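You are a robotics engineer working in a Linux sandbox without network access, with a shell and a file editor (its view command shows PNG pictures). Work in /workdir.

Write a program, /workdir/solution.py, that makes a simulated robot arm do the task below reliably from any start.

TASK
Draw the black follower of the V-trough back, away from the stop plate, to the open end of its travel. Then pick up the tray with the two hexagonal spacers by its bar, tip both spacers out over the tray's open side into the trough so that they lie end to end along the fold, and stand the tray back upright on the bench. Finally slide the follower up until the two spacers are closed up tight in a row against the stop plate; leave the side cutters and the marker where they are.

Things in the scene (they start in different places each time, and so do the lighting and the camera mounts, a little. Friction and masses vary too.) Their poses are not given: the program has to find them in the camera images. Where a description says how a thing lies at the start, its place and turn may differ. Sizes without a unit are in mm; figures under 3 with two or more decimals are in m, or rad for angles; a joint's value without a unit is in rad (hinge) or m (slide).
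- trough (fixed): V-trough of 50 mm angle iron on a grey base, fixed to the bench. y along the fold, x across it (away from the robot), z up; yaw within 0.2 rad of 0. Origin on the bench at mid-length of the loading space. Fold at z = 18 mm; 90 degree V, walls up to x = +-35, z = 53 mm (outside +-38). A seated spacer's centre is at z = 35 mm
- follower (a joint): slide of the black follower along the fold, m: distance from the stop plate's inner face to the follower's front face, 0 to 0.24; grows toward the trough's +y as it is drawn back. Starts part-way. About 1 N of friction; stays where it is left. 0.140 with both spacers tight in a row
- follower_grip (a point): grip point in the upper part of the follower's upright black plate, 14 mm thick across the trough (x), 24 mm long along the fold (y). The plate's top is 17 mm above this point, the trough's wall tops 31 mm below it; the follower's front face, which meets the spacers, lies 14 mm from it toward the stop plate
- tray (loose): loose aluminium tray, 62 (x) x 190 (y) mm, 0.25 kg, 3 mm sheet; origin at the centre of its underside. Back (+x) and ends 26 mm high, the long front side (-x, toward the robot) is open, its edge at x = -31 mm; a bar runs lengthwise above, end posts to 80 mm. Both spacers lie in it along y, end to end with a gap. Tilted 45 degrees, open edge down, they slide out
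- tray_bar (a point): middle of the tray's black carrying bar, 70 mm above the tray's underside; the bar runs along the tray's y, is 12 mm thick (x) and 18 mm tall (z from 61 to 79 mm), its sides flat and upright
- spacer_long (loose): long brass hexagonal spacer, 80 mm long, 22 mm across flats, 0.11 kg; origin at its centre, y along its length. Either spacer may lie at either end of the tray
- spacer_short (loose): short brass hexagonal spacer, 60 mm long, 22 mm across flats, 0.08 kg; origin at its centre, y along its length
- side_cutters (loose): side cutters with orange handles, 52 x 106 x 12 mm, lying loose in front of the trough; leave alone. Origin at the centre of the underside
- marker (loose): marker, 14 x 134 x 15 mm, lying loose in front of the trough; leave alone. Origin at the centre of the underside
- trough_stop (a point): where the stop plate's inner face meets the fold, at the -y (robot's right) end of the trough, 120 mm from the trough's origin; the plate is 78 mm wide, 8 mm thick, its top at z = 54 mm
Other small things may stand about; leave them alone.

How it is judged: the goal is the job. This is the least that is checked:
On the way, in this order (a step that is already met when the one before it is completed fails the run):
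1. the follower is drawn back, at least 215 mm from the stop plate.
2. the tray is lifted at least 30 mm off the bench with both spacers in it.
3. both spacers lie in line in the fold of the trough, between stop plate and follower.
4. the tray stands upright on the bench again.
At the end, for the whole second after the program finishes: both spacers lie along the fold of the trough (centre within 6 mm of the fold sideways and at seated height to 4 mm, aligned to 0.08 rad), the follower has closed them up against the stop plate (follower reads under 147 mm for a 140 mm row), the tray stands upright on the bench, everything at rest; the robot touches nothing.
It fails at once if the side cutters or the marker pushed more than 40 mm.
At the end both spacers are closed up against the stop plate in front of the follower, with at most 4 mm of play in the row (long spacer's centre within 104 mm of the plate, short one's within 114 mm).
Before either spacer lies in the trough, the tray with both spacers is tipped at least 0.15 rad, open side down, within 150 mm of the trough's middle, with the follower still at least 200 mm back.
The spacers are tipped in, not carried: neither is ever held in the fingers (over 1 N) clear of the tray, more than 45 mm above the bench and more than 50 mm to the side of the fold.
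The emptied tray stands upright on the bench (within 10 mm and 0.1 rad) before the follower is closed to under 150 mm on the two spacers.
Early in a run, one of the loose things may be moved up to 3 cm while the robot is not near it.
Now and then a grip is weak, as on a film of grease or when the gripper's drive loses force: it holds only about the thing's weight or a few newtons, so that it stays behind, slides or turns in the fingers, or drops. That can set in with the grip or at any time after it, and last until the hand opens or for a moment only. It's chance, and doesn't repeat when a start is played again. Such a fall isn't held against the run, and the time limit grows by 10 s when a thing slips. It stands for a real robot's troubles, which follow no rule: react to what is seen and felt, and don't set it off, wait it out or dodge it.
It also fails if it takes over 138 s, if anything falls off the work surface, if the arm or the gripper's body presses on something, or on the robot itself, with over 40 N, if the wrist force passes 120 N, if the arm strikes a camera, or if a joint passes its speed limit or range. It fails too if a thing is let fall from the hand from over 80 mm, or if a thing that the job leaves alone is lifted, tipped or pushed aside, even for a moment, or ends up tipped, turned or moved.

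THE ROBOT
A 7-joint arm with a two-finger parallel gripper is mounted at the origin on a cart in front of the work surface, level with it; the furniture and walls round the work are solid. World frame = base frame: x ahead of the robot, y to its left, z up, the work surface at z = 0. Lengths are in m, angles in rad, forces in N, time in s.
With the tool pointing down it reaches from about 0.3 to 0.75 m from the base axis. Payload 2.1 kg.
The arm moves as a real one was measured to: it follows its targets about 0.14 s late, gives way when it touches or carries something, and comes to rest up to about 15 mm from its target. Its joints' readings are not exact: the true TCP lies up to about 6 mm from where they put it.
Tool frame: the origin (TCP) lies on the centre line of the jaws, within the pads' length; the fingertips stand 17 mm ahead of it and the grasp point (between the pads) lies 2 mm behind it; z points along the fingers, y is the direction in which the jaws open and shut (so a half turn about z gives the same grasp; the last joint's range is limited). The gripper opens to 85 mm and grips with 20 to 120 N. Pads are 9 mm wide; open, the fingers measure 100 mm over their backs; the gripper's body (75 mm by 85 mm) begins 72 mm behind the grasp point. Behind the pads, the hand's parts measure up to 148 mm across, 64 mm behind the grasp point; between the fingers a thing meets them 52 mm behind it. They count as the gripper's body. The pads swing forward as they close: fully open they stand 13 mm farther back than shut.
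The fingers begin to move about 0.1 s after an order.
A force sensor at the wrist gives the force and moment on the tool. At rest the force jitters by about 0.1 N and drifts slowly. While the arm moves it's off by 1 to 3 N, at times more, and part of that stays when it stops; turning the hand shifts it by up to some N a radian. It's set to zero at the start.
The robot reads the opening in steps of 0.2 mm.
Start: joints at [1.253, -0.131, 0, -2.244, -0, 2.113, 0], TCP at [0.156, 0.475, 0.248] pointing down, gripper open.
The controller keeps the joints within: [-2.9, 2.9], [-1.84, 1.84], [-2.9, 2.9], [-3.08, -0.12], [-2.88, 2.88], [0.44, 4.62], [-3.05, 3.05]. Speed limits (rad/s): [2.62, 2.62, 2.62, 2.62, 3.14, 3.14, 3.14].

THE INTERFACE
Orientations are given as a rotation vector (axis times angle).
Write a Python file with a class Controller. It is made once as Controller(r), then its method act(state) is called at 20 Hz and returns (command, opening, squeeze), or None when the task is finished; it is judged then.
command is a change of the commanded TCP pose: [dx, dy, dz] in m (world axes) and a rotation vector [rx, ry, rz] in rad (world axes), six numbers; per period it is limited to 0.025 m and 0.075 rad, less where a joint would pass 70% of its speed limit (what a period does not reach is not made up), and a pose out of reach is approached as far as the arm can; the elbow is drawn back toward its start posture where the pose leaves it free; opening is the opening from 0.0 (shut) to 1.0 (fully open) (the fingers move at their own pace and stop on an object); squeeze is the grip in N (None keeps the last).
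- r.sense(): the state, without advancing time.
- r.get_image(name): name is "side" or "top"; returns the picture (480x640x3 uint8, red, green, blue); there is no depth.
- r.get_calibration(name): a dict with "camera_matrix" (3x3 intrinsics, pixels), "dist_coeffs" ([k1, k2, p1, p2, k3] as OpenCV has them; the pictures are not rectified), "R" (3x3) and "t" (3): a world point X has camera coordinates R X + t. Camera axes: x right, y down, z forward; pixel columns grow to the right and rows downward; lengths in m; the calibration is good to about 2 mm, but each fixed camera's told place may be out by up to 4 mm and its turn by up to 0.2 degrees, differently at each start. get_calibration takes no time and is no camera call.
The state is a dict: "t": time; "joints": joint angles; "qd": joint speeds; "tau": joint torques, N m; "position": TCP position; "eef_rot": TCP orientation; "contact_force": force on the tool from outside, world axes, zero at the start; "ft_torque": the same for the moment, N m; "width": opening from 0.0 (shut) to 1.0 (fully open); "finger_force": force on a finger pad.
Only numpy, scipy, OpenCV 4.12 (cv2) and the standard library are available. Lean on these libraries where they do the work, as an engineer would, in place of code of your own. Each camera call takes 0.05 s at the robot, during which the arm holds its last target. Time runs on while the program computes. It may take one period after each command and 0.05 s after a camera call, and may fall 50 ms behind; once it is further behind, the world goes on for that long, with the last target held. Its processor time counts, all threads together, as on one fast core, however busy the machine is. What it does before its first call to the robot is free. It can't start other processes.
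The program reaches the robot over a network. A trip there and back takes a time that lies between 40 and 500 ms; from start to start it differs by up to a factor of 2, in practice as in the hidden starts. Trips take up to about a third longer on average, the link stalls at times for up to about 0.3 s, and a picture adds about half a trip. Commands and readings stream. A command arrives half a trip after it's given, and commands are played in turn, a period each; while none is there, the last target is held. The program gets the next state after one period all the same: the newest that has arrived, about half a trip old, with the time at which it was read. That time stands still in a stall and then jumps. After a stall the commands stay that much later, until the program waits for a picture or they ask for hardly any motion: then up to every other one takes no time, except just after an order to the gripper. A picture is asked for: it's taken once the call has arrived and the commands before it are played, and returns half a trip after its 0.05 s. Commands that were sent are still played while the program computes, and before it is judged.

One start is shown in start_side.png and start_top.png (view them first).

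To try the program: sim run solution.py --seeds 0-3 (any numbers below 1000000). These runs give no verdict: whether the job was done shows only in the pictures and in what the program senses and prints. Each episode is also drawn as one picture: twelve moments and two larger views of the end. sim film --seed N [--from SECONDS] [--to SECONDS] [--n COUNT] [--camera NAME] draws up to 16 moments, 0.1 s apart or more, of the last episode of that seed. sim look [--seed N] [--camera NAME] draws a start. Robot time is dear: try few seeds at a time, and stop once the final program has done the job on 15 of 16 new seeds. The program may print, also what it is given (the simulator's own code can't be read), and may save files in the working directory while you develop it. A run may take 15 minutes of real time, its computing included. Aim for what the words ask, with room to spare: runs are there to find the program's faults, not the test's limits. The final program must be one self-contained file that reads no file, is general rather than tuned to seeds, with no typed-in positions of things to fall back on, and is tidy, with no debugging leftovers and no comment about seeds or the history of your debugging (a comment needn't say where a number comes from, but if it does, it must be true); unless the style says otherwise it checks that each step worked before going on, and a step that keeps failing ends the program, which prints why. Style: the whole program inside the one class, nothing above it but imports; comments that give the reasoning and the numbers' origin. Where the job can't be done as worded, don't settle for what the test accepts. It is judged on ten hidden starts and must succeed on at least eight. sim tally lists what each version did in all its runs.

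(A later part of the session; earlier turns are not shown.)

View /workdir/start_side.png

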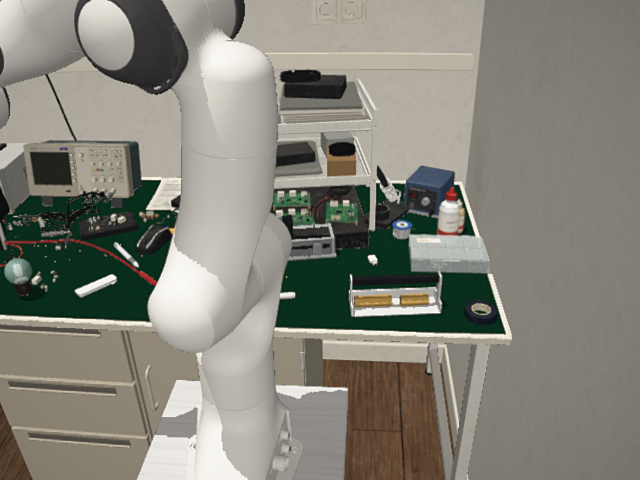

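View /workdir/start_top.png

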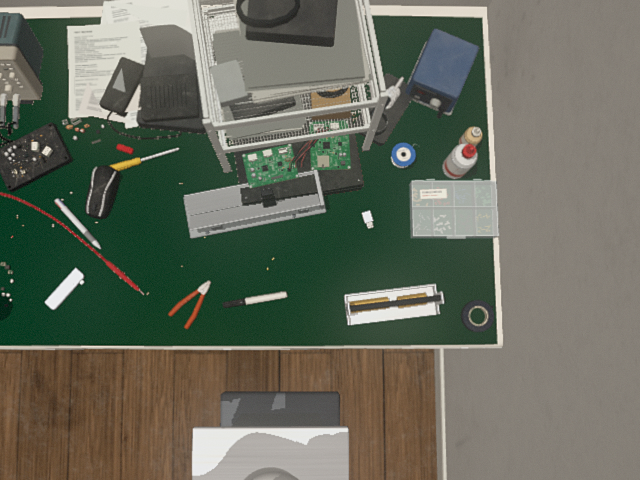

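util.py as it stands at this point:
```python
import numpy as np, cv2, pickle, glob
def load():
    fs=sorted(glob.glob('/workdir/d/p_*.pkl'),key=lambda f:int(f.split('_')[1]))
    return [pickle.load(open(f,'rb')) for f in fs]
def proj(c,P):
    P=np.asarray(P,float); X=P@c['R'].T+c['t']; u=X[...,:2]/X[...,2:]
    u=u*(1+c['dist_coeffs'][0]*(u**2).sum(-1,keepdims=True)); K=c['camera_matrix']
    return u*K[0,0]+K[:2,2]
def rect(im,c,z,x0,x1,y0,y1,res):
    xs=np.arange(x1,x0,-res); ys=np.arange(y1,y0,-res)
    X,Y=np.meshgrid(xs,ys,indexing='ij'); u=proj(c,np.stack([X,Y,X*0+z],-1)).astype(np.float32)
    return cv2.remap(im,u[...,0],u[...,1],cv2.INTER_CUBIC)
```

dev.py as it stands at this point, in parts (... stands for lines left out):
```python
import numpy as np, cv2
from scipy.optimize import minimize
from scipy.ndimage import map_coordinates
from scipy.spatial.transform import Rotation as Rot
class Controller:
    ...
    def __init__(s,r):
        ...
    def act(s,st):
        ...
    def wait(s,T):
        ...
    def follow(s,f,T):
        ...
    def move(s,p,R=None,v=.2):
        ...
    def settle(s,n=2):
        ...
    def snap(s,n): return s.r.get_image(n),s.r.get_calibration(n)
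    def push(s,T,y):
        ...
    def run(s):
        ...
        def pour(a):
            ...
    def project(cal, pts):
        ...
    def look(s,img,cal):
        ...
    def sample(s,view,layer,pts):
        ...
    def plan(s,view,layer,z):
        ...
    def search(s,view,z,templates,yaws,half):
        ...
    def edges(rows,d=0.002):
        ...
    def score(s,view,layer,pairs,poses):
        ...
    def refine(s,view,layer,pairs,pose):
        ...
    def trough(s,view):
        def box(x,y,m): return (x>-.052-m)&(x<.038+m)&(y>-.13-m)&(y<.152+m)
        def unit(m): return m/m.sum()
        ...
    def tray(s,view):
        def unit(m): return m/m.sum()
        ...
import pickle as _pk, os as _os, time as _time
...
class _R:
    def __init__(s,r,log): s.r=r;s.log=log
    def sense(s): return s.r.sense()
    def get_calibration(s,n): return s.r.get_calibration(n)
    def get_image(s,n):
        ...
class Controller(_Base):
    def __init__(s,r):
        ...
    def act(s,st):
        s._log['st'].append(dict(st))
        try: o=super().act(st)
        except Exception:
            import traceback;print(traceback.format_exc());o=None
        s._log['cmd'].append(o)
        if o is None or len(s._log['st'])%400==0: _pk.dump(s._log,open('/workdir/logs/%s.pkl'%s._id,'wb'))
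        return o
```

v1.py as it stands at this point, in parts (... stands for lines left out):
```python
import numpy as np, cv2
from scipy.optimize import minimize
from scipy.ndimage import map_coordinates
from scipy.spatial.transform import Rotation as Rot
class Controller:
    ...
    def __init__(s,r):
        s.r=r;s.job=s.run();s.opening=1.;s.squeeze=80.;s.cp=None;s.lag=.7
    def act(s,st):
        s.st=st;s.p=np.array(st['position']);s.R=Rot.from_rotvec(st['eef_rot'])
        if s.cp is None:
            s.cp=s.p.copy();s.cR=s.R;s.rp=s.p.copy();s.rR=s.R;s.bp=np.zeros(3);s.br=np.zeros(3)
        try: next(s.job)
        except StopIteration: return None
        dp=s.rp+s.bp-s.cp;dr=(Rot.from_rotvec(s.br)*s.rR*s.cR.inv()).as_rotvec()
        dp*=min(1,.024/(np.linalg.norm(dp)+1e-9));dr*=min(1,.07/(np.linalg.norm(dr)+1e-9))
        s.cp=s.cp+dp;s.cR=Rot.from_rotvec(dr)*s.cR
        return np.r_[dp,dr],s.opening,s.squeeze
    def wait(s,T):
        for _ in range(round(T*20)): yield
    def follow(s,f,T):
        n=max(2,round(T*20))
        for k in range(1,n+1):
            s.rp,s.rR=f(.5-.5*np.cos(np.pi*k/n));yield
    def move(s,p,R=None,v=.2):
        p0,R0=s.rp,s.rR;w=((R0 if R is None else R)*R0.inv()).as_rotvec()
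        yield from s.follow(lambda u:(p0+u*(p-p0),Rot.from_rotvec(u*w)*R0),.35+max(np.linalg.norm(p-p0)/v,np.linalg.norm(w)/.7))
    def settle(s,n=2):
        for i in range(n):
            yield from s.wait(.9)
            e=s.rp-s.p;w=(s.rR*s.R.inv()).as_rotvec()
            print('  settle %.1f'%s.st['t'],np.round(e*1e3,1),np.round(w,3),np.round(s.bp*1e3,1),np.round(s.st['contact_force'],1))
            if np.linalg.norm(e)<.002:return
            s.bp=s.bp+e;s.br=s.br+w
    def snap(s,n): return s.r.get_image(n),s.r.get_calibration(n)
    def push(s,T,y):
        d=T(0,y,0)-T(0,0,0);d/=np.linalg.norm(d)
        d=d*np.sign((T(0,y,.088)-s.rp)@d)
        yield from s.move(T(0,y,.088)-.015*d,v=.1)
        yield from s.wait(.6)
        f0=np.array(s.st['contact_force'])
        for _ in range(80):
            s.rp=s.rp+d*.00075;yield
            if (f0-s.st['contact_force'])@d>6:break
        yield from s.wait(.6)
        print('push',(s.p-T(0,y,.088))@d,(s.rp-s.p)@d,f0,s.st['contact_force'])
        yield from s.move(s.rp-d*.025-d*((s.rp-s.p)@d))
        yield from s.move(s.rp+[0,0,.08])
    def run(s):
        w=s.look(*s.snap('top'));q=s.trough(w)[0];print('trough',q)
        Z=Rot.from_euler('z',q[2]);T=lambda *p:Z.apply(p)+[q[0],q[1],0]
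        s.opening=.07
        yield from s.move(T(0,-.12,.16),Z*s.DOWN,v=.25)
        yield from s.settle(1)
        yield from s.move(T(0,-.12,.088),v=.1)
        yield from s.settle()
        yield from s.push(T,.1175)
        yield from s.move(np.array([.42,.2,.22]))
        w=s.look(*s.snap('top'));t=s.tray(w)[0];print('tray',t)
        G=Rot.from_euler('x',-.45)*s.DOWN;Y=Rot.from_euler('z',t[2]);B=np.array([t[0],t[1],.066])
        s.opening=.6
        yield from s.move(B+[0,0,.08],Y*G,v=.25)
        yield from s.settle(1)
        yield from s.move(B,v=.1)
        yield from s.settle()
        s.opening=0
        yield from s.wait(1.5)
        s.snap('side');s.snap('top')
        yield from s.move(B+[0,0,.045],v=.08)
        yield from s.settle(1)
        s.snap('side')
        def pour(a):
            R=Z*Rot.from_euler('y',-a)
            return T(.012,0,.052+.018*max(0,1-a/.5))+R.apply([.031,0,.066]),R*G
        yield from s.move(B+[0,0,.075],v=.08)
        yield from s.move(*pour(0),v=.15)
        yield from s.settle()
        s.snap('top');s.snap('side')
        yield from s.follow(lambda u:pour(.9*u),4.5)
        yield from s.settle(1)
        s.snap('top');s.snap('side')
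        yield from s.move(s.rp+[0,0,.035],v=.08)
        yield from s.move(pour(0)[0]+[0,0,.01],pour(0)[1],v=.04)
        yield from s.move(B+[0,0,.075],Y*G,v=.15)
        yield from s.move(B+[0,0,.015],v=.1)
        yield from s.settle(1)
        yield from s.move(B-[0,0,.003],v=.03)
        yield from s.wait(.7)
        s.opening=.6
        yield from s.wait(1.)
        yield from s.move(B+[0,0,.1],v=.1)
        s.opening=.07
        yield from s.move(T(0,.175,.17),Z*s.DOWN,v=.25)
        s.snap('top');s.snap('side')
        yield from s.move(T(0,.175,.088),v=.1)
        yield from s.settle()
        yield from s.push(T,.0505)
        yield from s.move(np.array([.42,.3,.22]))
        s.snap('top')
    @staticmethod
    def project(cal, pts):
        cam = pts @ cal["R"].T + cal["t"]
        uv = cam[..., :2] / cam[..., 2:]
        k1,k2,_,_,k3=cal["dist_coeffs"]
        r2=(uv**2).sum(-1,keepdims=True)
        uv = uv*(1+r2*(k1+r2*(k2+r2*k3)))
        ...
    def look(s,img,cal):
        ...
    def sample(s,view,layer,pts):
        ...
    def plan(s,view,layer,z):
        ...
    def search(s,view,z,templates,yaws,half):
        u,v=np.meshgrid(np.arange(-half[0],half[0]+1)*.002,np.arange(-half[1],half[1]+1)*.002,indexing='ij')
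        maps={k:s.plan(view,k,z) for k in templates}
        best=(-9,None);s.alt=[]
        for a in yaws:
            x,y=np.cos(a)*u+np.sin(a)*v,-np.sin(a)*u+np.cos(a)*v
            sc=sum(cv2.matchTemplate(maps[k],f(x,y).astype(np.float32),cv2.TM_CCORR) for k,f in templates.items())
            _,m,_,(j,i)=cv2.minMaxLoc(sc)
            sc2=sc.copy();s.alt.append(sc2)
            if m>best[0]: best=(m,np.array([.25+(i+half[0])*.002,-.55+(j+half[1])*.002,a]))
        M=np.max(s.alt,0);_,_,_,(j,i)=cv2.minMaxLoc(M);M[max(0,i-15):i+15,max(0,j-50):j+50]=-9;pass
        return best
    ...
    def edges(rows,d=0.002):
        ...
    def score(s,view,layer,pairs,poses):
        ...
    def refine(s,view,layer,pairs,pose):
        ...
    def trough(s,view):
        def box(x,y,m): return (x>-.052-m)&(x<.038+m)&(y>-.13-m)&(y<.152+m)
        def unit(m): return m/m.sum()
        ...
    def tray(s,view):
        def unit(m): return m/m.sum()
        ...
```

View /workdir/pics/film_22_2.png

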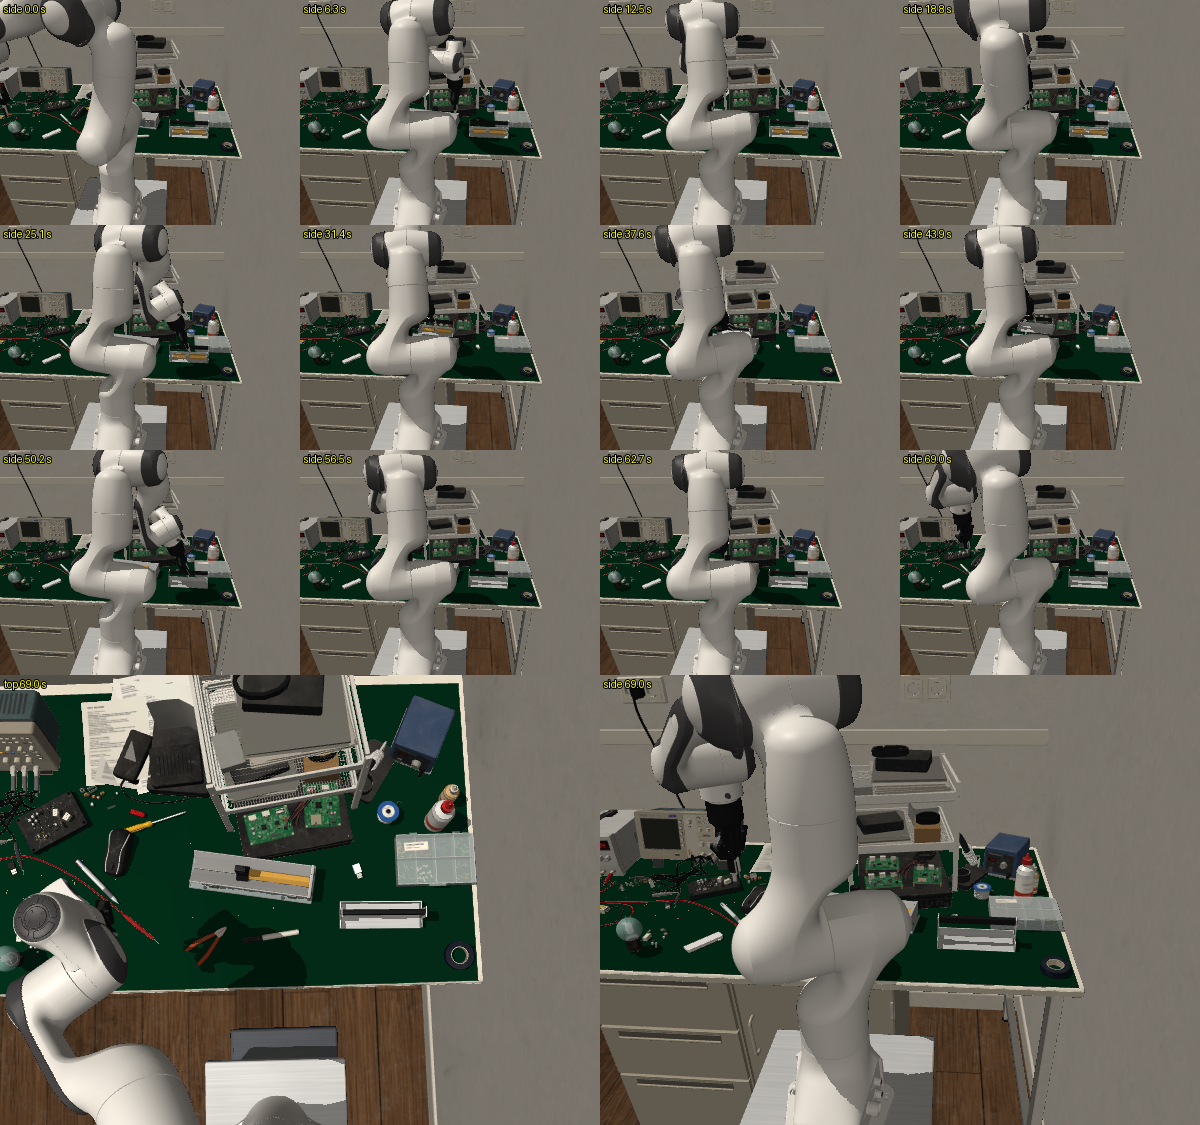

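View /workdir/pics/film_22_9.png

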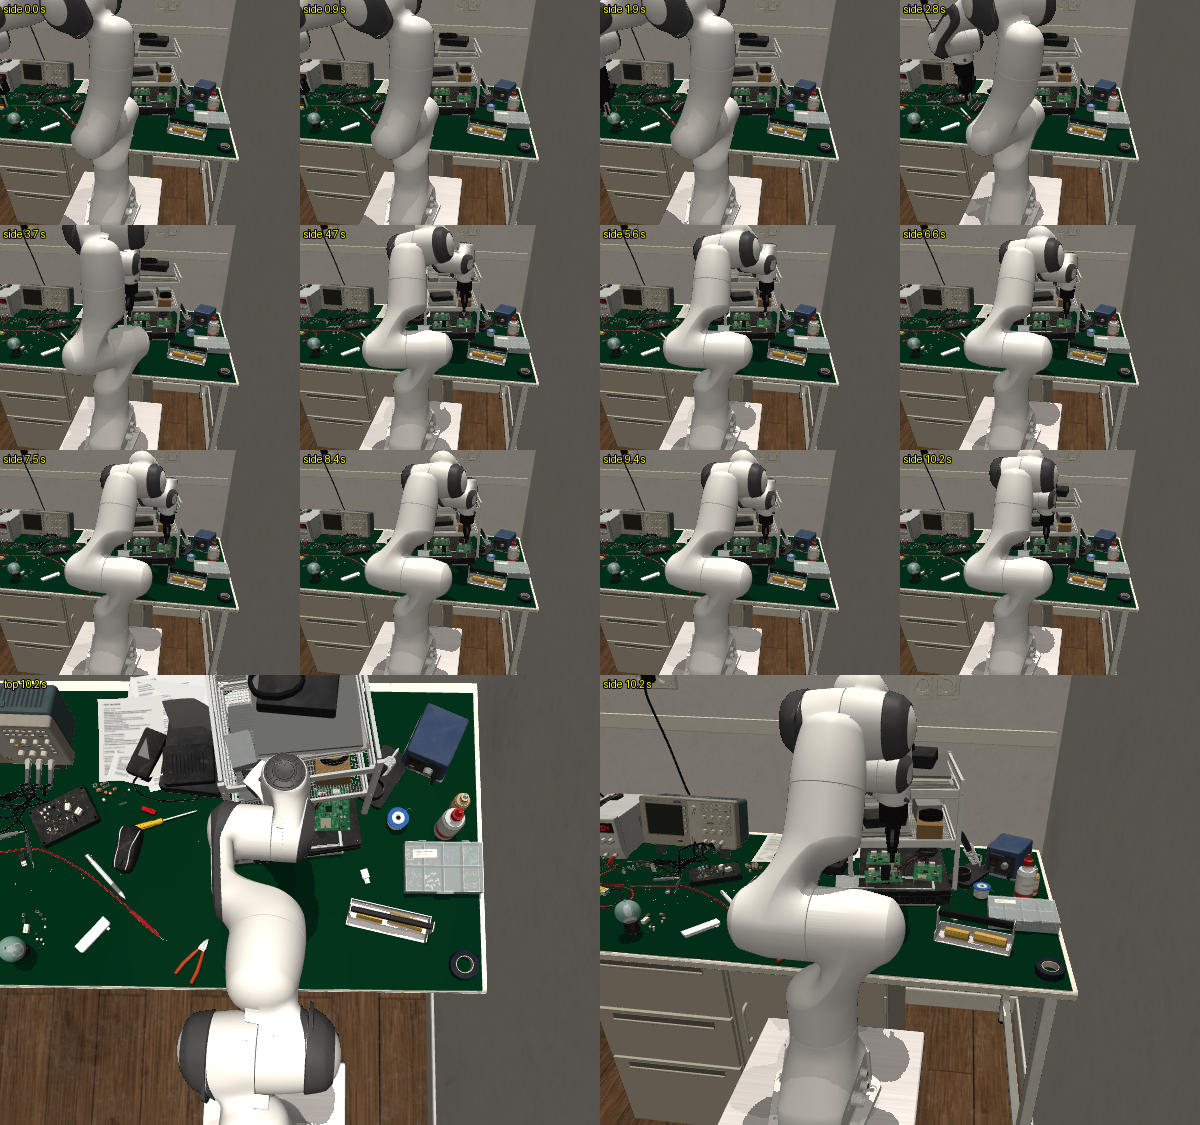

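```bash
cd /workdir; python3 - <<'E'
from util import *
D=load();d=D[1]
a=cv2.resize(d['top'][0][0:200,170:430,::-1],None,fx=5,fy=5,interpolation=cv2.INTER_CUBIC)
b=cv2.resize(d['side'][0][40:260,260:420,::-1],None,fx=5,fy=5,interpolation=cv2.INTER_CUBIC)
cv2.imwrite('/tmp/a.png',np.hstack([np.pad(a,((0,100),(0,0),(0,0))),b]))
E
cat > plot.py <<'E'
import sys,pickle,numpy as np,cv2
from scipy.spatial.transform import Rotation as Rot
L=pickle.load(open('/workdir/logs/%s.pkl'%sys.argv[1],'rb'));S=L['st'];g=lambda k:np.array([s[k] for s in S])
t=g('t');C=np.array([c[0] if c else np.zeros(6) for c in L['cmd']]);cp=g('position')[0]+np.cumsum(C[:,:3],0)
R=Rot.from_rotvec(g('eef_rot'));tilt=np.arcsin(R.apply([0,1,0])[:,2])
rows=[('pos',g('position')),('cmd-pos',cp-g('position')),('F',g('contact_force')),('M',g('ft_torque')),('tilt',tilt[:,None]),('q',g('joints')),('width mm',np.minimum(g('width')[:,None]*85,20)),('ff',g('finger_force')[:,None])]
t0,t1=(float(sys.argv[2]),float(sys.argv[3])) if len(sys.argv)>2 else (0,t[-1]);m=(t>=t0)&(t<=t1)
col=[(0,0,255),(0,160,0),(255,0,0),(0,0,0),(255,0,255),(0,160,200),(200,200,0)];O=[]
for n,v in rows:
    v=v[m];im=np.full((170,1700,3),255,np.uint8);lo,hi=v.min(),v.max()+1e-9
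    if n=='cmd-pos':lo,hi=-.03,.03
    X=lambda t:(t-t0)/(t1-t0)*1690;Y=lambda y:165-(y-lo)/(hi-lo)*160
    for k in range(int(t0),int(t1)+1,1 if t1-t0<30 else 5): cv2.line(im,(int(X(k)),0),(int(X(k)),170),(220,)*3);cv2.putText(im,str(k),(int(X(k)),168),0,.35,0)
    cv2.line(im,(0,int(Y(0))),(1700,int(Y(0))),(200,)*3)
    for j in range(v.shape[1]): cv2.polylines(im,[np.c_[X(t[m]),Y(v[:,j])].astype(np.int32)],False,col[j])
    cv2.putText(im,'%s [%.3f %.3f]'%(n,lo,hi),(5,14),0,.5,0);im[-1]=0;O.append(im)
cv2.imwrite('/tmp/p.png',np.vstack(O))
I=[cv2.putText(np.ascontiguousarray(im[...,::-1]),'%.1f'%t[min(i,len(t)-1)],(5,20),0,.7,(0,255,255),2) for i,n,im,c in L['im'] if t0<=t[min(i,len(t)-1)]<=t1]
I+=[np.zeros((480,640,3),np.uint8)]*(-len(I)%3)
if I: cv2.imwrite('/tmp/i.png',np.vstack([np.hstack(I[i:i+3]) for i in range(0,len(I),3)]))
E
python3 plot.py 218900_1569
```

View /tmp/a.png

View /tmp/p.png

View /tmp/i.png

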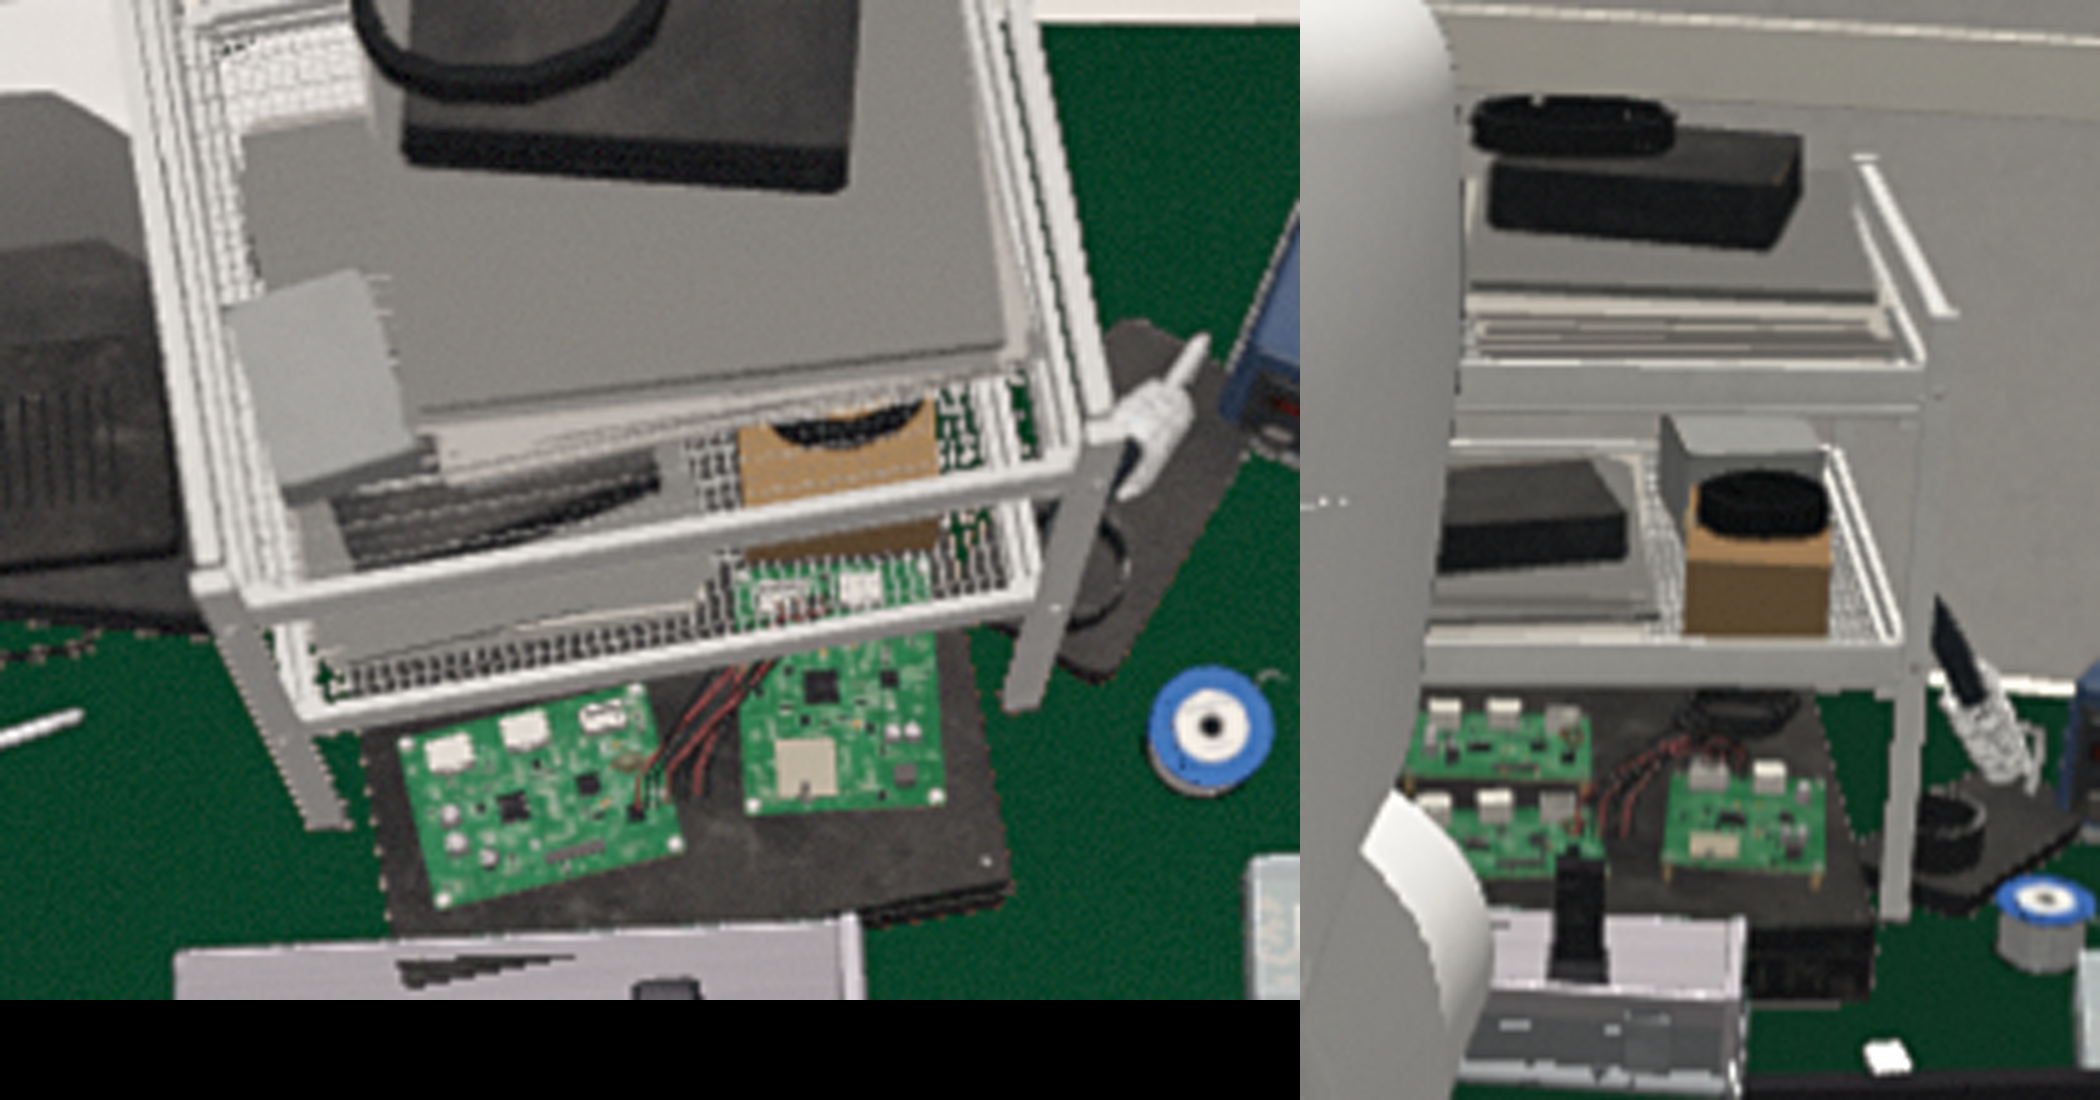

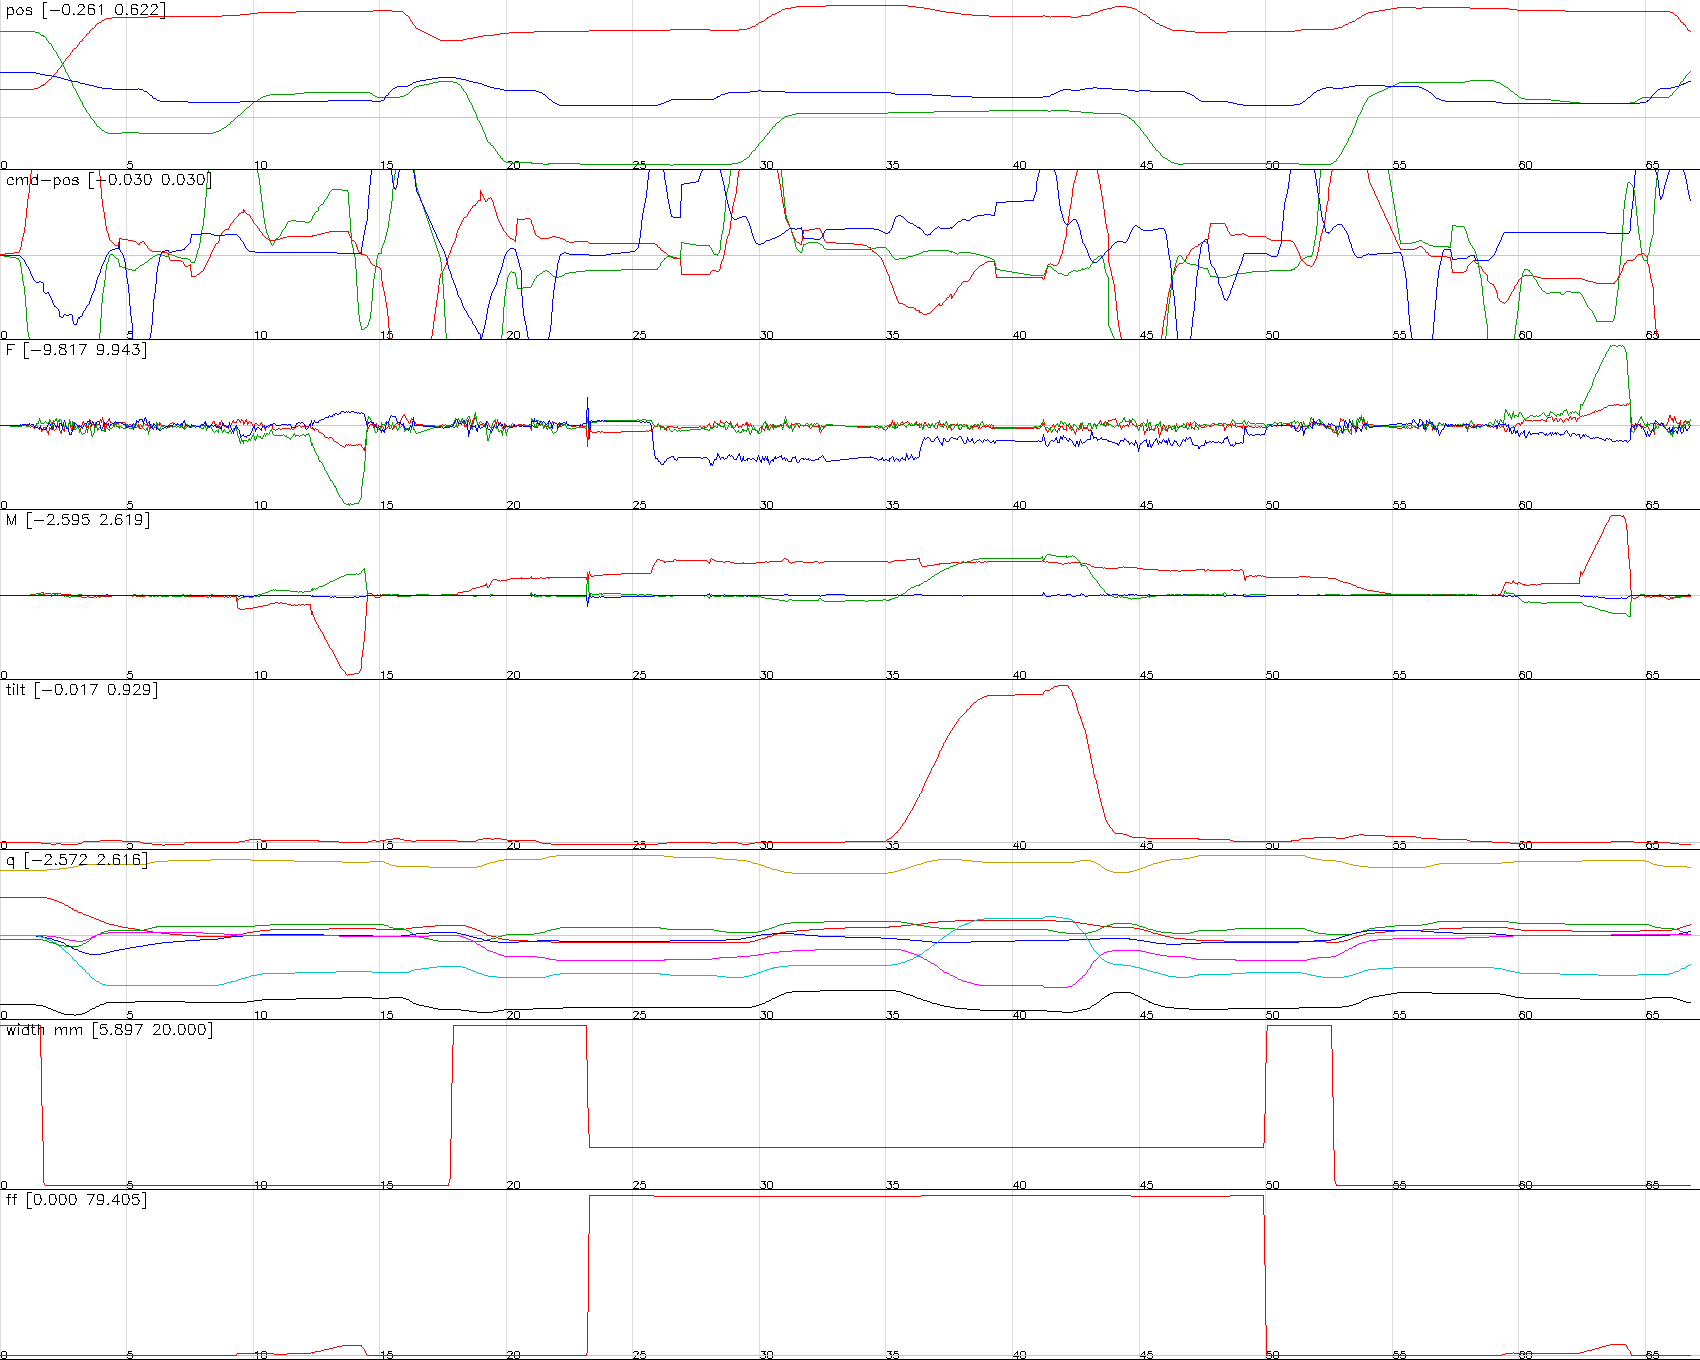

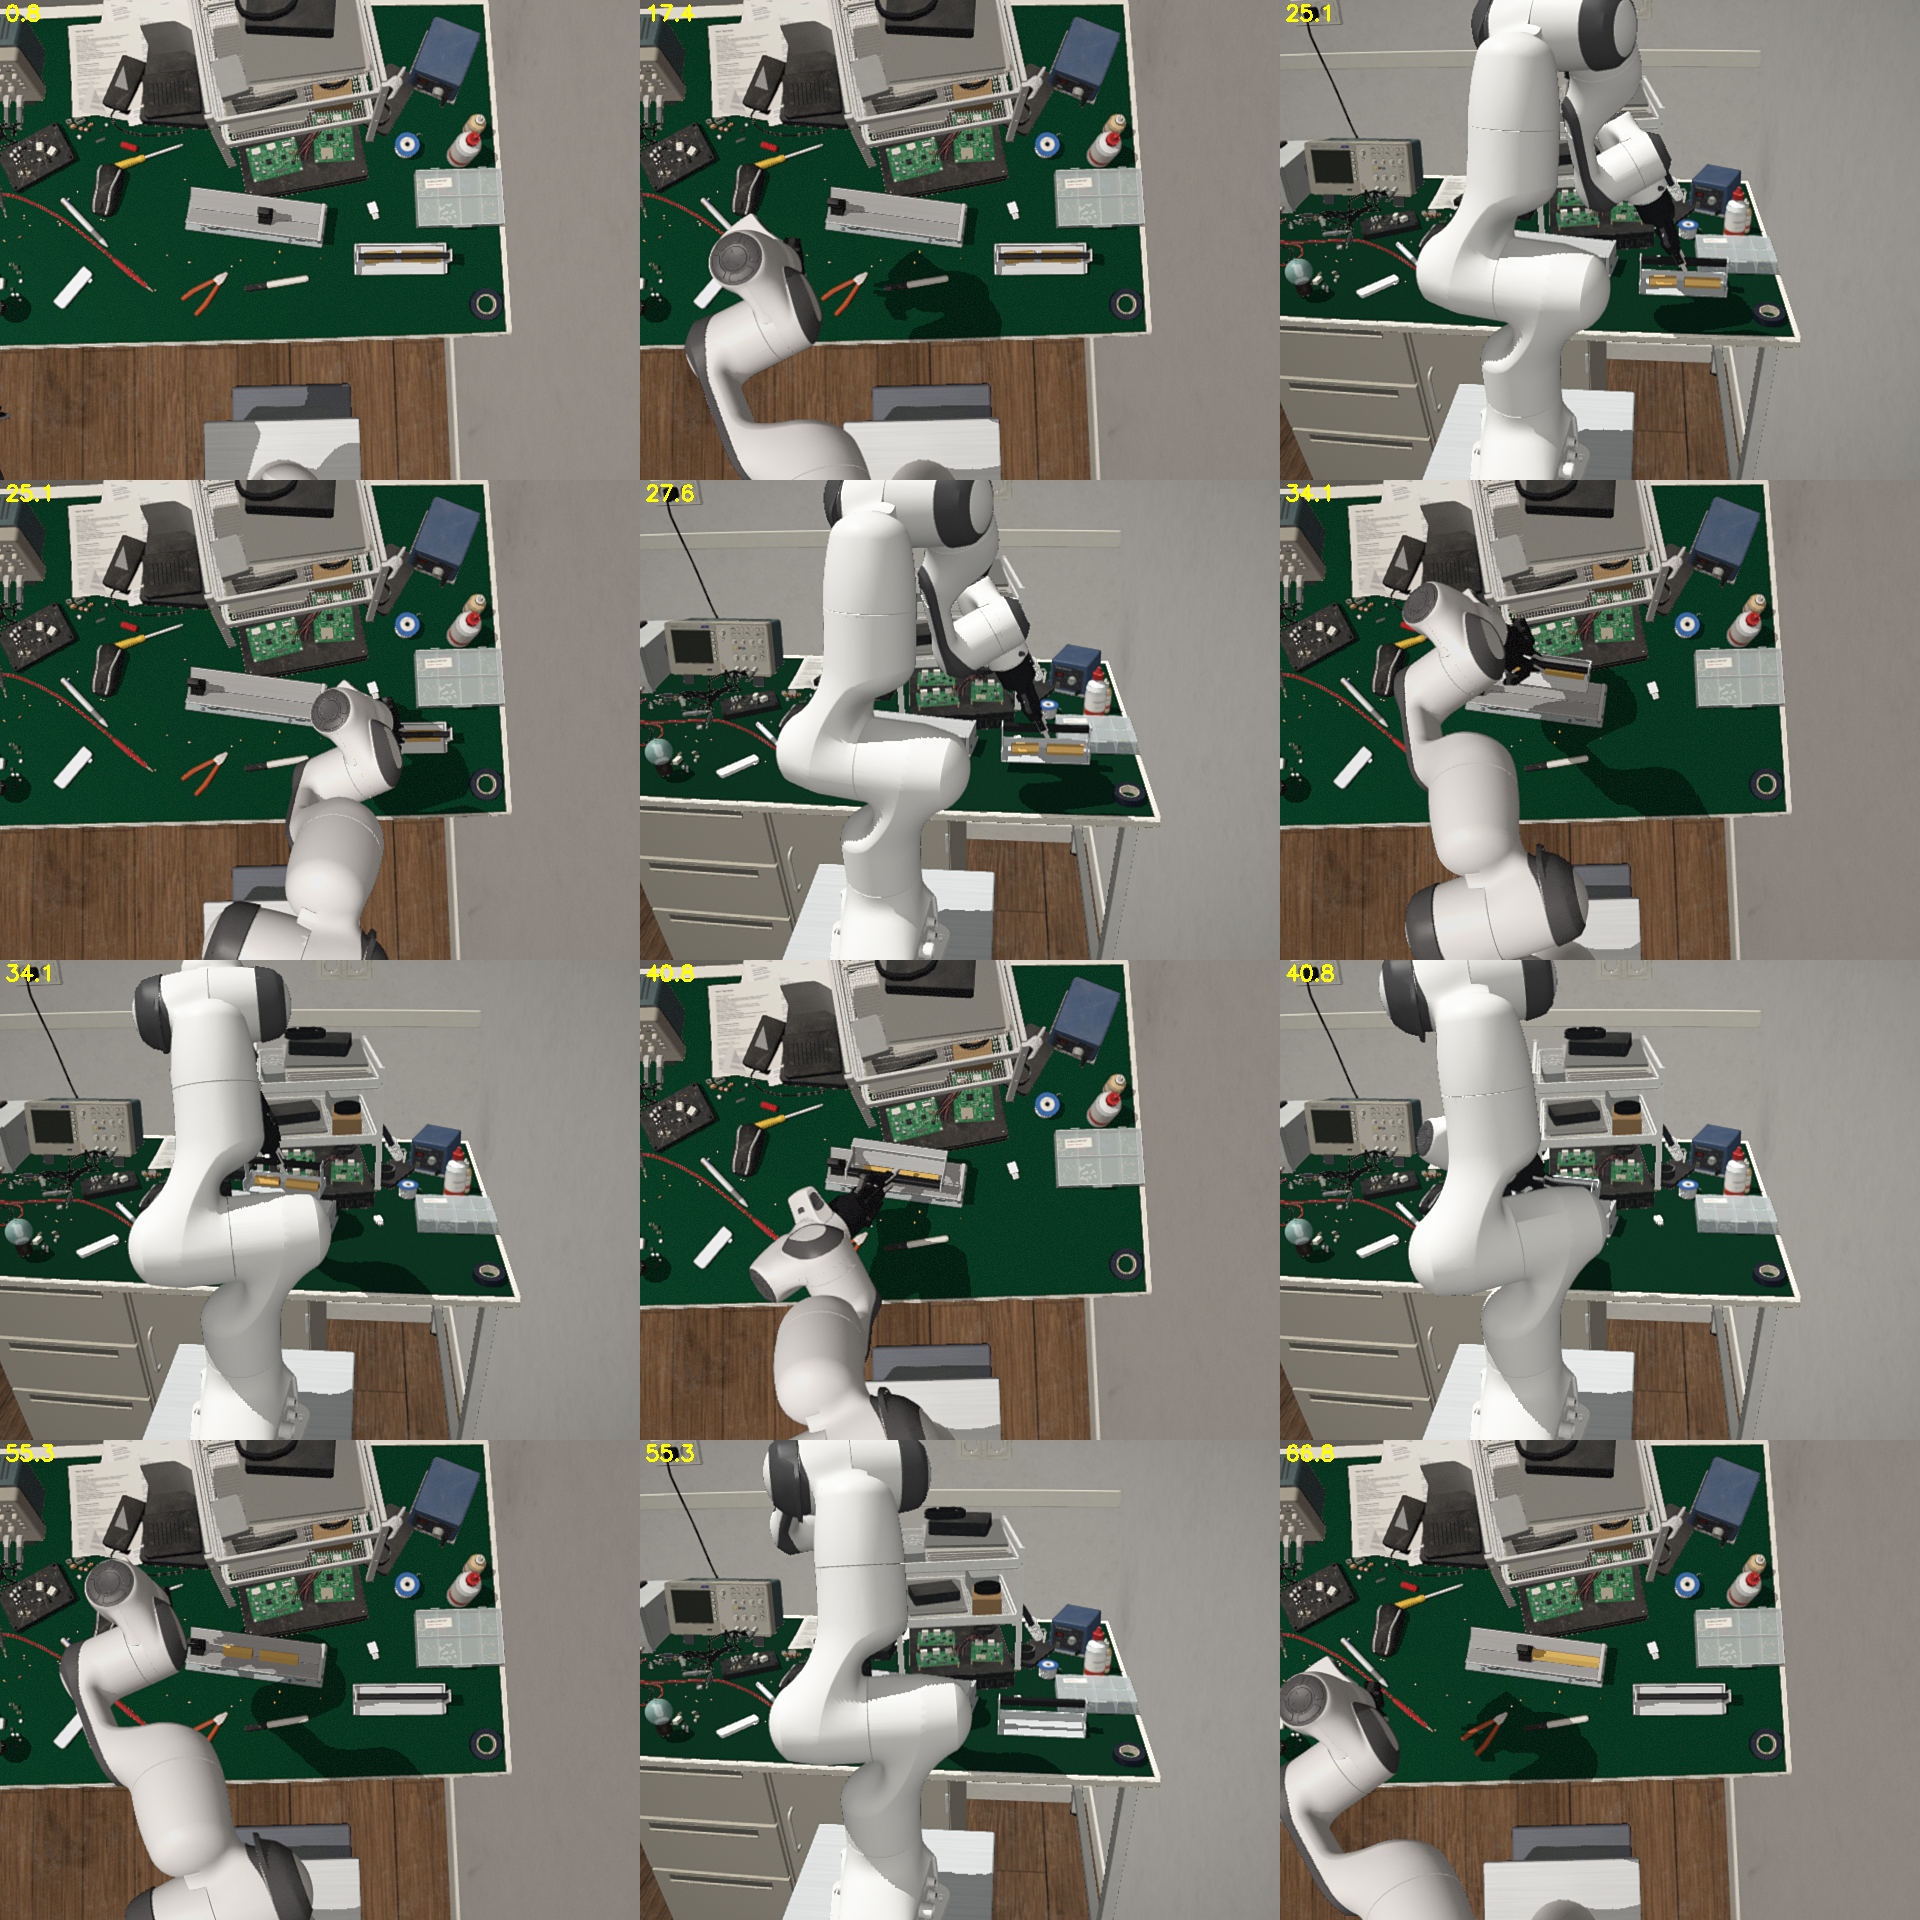

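```bash
cd /workdir; python3 - <<'E'
from util import *
from scipy.optimize import least_squares
D=load();d=D[1];ct,cs=d['top'][1],d['side'][1]
T=lambda x,y:np.array([170+(x+.5)/5-.5,(y+.5)/5-.5]);S=lambda x,y:np.array([260+(x-1300+.5)/5-.5,40+(y+.5)/5-.5])
for n,a,b in(('foot R',T(1020,711),S(1895,920)),('low shelf R top',T(1030,597),S(1897,643)),('up shelf R top',T(1072,467),S(1922,365)),('post top R',T(1105,435),S(1942,316)),('board corner',T(937,796),S(1820,862))):
    o=least_squares(lambda X:np.r_[proj(ct,X)-a,proj(cs,X)-b],[.7,0,.1]);print(n,o.x.round(3),o.fun.round(1))
    z=o.x[2]
    L={'foot R':T(328,828),'low shelf R top':T(303,718),'up shelf R top':T(248,605),'post top R':T(208,588)}.get(n)
    if L is not None: print('   left',least_squares(lambda X:proj(ct,np.r_[X,z])-L,[.7,0]).x.round(3))
import pickle
L=pickle.load(open('logs/218900_1569.pkl','rb'))
for s in L['st'][::2]:
    if 35<s['t']<37:
        from scipy.spatial.transform import Rotation as Rot
        print(round(s['t'],2),round(np.arcsin(Rot.from_rotvec(s['eef_rot']).apply([0,1,0])[2]),3),s['contact_force'].round(1),s['ft_torque'].round(3),s['joints'].round(2))
E
```

```text
foot R [ 0.73  -0.206  0.007] [ 0.  -0.  -0.1  0. ]
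   left [0.683 0.09 ]
low shelf R top [ 0.732 -0.195  0.163] [-0.2  0.   0.2 -0. ]
   left [0.688 0.081]
up shelf R top [ 0.732 -0.196  0.307] [-0.2  0.   0.3 -0. ]
   left [0.688 0.082]
post top R [ 0.735 -0.204  0.331] [-0.4  0.   0.6 -0. ]
   left [0.686 0.092]
board corner [ 0.679 -0.165  0.064] [-0.1  0.   0.2 -0. ]
35.12 0.02 [ 0.   0.1 -4.4] [ 1.079 -0.151  0.012] [ 0.28  0.46 -0.09 -1.77 -0.44  2.03 -0.96]
35.21 0.028 [ 0.3  0.1 -3.9] [ 1.09  -0.132  0.009] [ 0.28  0.46 -0.09 -1.77 -0.44  2.04 -0.95]
35.29 0.037 [ 0.1 -0.2 -4. ] [ 1.106 -0.11   0.012] [ 0.29  0.46 -0.1  -1.78 -0.44  2.06 -0.94]
35.39 0.049 [-0.4  0.1 -4.2] [ 1.125 -0.08  -0.005] [ 0.3   0.46 -0.11 -1.79 -0.44  2.08 -0.93]
35.45 0.059 [-0.2  0.4 -4.1] [ 1.127 -0.06   0.013] [ 0.3   0.46 -0.11 -1.8  -0.45  2.09 -0.92]
35.55 0.077 [-0.   0.  -4.4] [ 1.126e+00 -1.500e-02 -1.000e-03] [ 0.31  0.45 -0.11 -1.82 -0.46  2.11 -0.9 ]
35.71 0.111 [ 0.1  0.1 -4.2] [1.129 0.068 0.007] [ 0.32  0.43 -0.12 -1.86 -0.49  2.15 -0.86]
35.81 0.134 [ 0.4 -0.2 -3.5] [1.154e+00 1.170e-01 1.000e-03] [ 0.33  0.41 -0.13 -1.89 -0.51  2.18 -0.83]
35.91 0.159 [ 0.4  0.2 -4.2] [1.157 0.186 0.005] [ 0.34  0.4  -0.14 -1.92 -0.53  2.2  -0.8 ]
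36.02 0.19 [-0.   0.3 -3.6] [1.176 0.241 0.009] [ 0.35  0.38 -0.14 -1.96 -0.56  2.23 -0.76]
36.12 0.217 [-0.   0.1 -4.2] [1.18  0.277 0.019] [ 0.36  0.36 -0.15 -1.99 -0.59  2.26 -0.72]
36.21 0.241 [ 0.6  0.1 -4.1] [1.183 0.31  0.022] [ 0.37  0.35 -0.16 -2.01 -0.62  2.29 -0.68]
36.31 0.271 [ 0.3  0.2 -3.9] [1.185 0.326 0.019] [ 0.37  0.34 -0.17 -2.04 -0.66  2.31 -0.64]
36.39 0.297 [-0.1  0.2 -2.5] [0.971 0.376 0.014] [ 0.38  0.33 -0.17 -2.06 -0.69  2.34 -0.6 ]
36.48 0.326 [-0.2 -0.4 -1.8] [ 0.951  0.417 -0.006] [ 0.39  0.31 -0.18 -2.09 -0.73  2.36 -0.55]
36.58 0.359 [ 0.4 -0.  -1.7] [ 0.947  0.464 -0.005] [ 0.4   0.3  -0.19 -2.12 -0.78  2.38 -0.5 ]
36.69 0.393 [-0.2  0.2 -1.4] [0.971 0.522 0.004] [ 0.41  0.29 -0.2  -2.15 -0.83  2.4  -0.43]
36.8 0.428 [ 0.   0.1 -1.9] [ 0.984  0.586 -0.004] [ 0.42  0.27 -0.2  -2.17 -0.89  2.42 -0.37]
36.91 0.461 [-0.1 -0.3 -1.9] [ 1.007  0.642 -0.007] [ 0.43  0.26 -0.21 -2.2  -0.95  2.44 -0.3 ]
```

```bash
cd /workdir; python3 - <<'E'
s=open('v1.py').read()
i=s.index("    def act");j=s.index("    def wait")
s=s[:i]+'''    def act(s,st):
        fresh=s.cp is None or st['t']>s.st['t']
        s.st=st;s.p=np.array(st['position']);s.R=Rot.from_rotvec(st['eef_rot'])
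        if s.cp is None:
            s.cp=s.p.copy();s.cR=s.R;s.rp=s.p.copy();s.rR=s.R;s.bp=np.zeros(3);s.br=np.zeros(3);s.H=[(s.cp,s.cR,s.rp)]*30;s.lag=10.;s.trim=True
        if fresh:
            H=s.H;k=round(s.lag);v=np.linalg.norm(H[-k+2][2]-H[-k-3][2])/.25
            if v>.1:
                m=int(np.argmin([np.linalg.norm(H[-j][2]-s.p) for j in range(3,26)]))+3
                s.lag+=.1*(m-s.lag)
            elif v<.05 and s.trim:
                s.bp=s.bp+.15*(H[-k][0]-s.p-s.bp);s.br=s.br+.15*((H[-k][1]*s.R.inv()).as_rotvec()-s.br)
                s.bp=np.clip(s.bp,-.03,.03)
        try: next(s.job)
        except StopIteration: return None
        dp=s.rp+s.bp-s.cp;dr=(Rot.from_rotvec(s.br)*s.rR*s.cR.inv()).as_rotvec()
        dp*=min(1,.024/(np.linalg.norm(dp)+1e-9));dr*=min(1,.07/(np.linalg.norm(dr)+1e-9))
        s.cp=s.cp+dp;s.cR=Rot.from_rotvec(dr)*s.cR;s.H=s.H[1:]+[(s.cp,s.cR,s.rp)]
        return np.r_[dp,dr],s.opening,s.squeeze
'''+s[j:]
i=s.index("    def settle");j=s.index("    def snap")
s=s[:i]+'''    def settle(s,n=2):
        yield from s.wait(s.lag/20)
        for i in range(50):
            e=s.rp-s.p;w=(s.rR*s.R.inv()).as_rotvec()
            if np.linalg.norm(e)<.002 and np.linalg.norm(w)<.012:break
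            yield
        print('  settle %.1f'%s.st['t'],i,round(s.lag,1),np.round(e*1e3,1),np.round(w,3),np.round(s.bp*1e3,1),np.round(s.st['contact_force'],1))
    def probe(s,name,p,R,far,off):
        yield from s.move(np.array([s.rp[0],s.rp[1],max(p[2],s.rp[2])]))
        yield from s.move(np.array([p[0],p[1],s.rp[2]]),R)
        yield from s.move(np.array(p))
        yield from s.wait(.8)
        f0=np.array(s.st['contact_force']);s.trim=False;hit=None
        while s.rp[0]<p[0]+far and hit is None:
            s.rp=s.rp+[.0015,0,0];yield
            if np.linalg.norm(s.st['contact_force']-f0)>2.5:hit=(s.p+s.R.apply(off)).round(3),(s.st['contact_force']-f0).round(1)
        print('PROBE',name,hit,(s.p+s.R.apply(off)).round(3))
        yield from s.move(np.array(p));s.trim=True
'''+s[j:]
s=s.replace("        d=T(0,y,0)","        s.trim=False\n        d=T(0,y,0)").replace("        yield from s.move(s.rp+[0,0,.08])","        s.trim=True\n        yield from s.move(s.rp+[0,0,.08])")
s=s.replace("        s.opening=0\n","        s.opening=0;s.trim=False\n").replace("        yield from s.move(B+[0,0,.045],v=.08)\n","        yield from s.move(B+[0,0,.045],v=.08);s.trim=True\n")
s=s.replace("        yield from s.move(pour(0)[0]+[0,0,.01],pour(0)[1],v=.04)\n",'''        R9=Rot.from_euler('y',-.9)*G;off=G.inv().apply([.031,0,-.066])
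        yield from s.probe('tray-leg',[.61,.09,.145],R9,.05,off)
        yield from s.probe('tray-between shelves',[.61,-.05,.245],R9,.07,off)
        yield from s.move(np.array([.52,0,.17]),pour(0)[1],v=.1)
''')
i=s.index("        yield from s.move(T(0,.175,.17)");j=s.index("    @staticmethod")
s=s[:i]+'''        s.opening=0;R=Rot.from_euler('y',-.9)*G;off=[0,0,.017]
        yield from s.move(np.array([.6,0,.17]),Rot.from_euler('y',-.3)*G)
        yield from s.probe('f-leg',[.65,.095,.115],R,.06,off)
        yield from s.probe('f-mid .23',[.66,-.0,.23],R,.07,off)
        yield from s.probe('f-shelf',[.66,-.0,.162],R,.06,off)
        yield from s.probe('f-upper',[.66,-.0,.305],R,.06,off)
'''+s[j:]
s=s.replace("s.snap('side');s.snap('top')","pass").replace("s.snap('top');s.snap('side')","pass")
open('v2.py','w').write(s)
E
cat v2.py wrap.txt > dev.py; time sim run dev.py --seeds 11
```

```text
seed 11: ran (98.58 s, 0.34 s of it while the program computed)
  peaks (forces smoothed over 0.04 s; joint_speed as a share of its limit): {'wrist_N': 12.01, 'joint_speed': 0.5}
  printed:
    log 219345_1685
    trough [ 0.53494022  0.0929039  -0.18730143]
      settle 5.5 21 16.4 [ 1.7  0.4 -0.2] [0.005 0.002 0.001] [ 7.2 -0.9  0.3] [-0.1 -0.3  0.4]
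      settle 9.8 49 17.2 [-2.9 -2.   3.7] [-0.013 -0.001  0.   ] [-5.7 -2.8  7.2] [-0.1  0.   0.4]
    push -0.0017212850804402826 0.033971285080439555 [-0.5658367  -1.21111818  0.51360892] [ -3.36522077 -10.50671959   2.8661139 ]
    tray [ 0.44776791 -0.34836398  0.23468602]
      settle 25.3 31 17.1 [ 1.4 -0.9 -0.9] [-0.001 -0.004 -0.003] [ 4.9 -7.9  0.7] [-0.1 -0.2  0.2]
      settle 28.4 22 17.3 [-1.   1.6 -0.7] [ 0.001 -0.    -0.001] [ 5.2 -3.9  0.5] [-0.3  0.4  0.5]
      settle 33.3 32 17.3 [-1.   0.4  1.4] [-0.001 -0.     0.001] [-4.4 -0.6 17.4] [-0.   0.1 -4.8]
      settle 41.5 45 19.0 [ 0.3 -0.2 -0.2] [0.004 0.004 0.01 ] [ 4.1  2.3 11.1] [-0.1  0.1 -4.3]
      settle 49.4 49 19.0 [ 2.9  1.1 -0.7] [-0.001 -0.001 -0.   ] [3.4 1.7 8.4] [-0.9  0.4 -2.7]
    PROBE tray-leg None [0.7   0.09  0.131]
    PROBE tray-between shelves None [ 0.712 -0.049  0.235]
      settle 68.6 25 18.9 [ 0.3 -1.1 -1.4] [-0.    -0.003 -0.003] [ 6.5 -9.5  5.2] [-0.1  0.4 -2.5]
    PROBE f-leg None [0.698 0.085 0.11 ]
    PROBE f-mid .23 None [ 0.706 -0.008  0.228]
    PROBE f-shelf None [ 0.701 -0.01   0.16 ]
    PROBE f-upper None [ 0.695 -0.009  0.298]
seed 11 drawn, picture: /workdir/pics/film_23_11.png
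1 run

real	4m34.452s
user	0m0.087s
sys	0m0.012s
```

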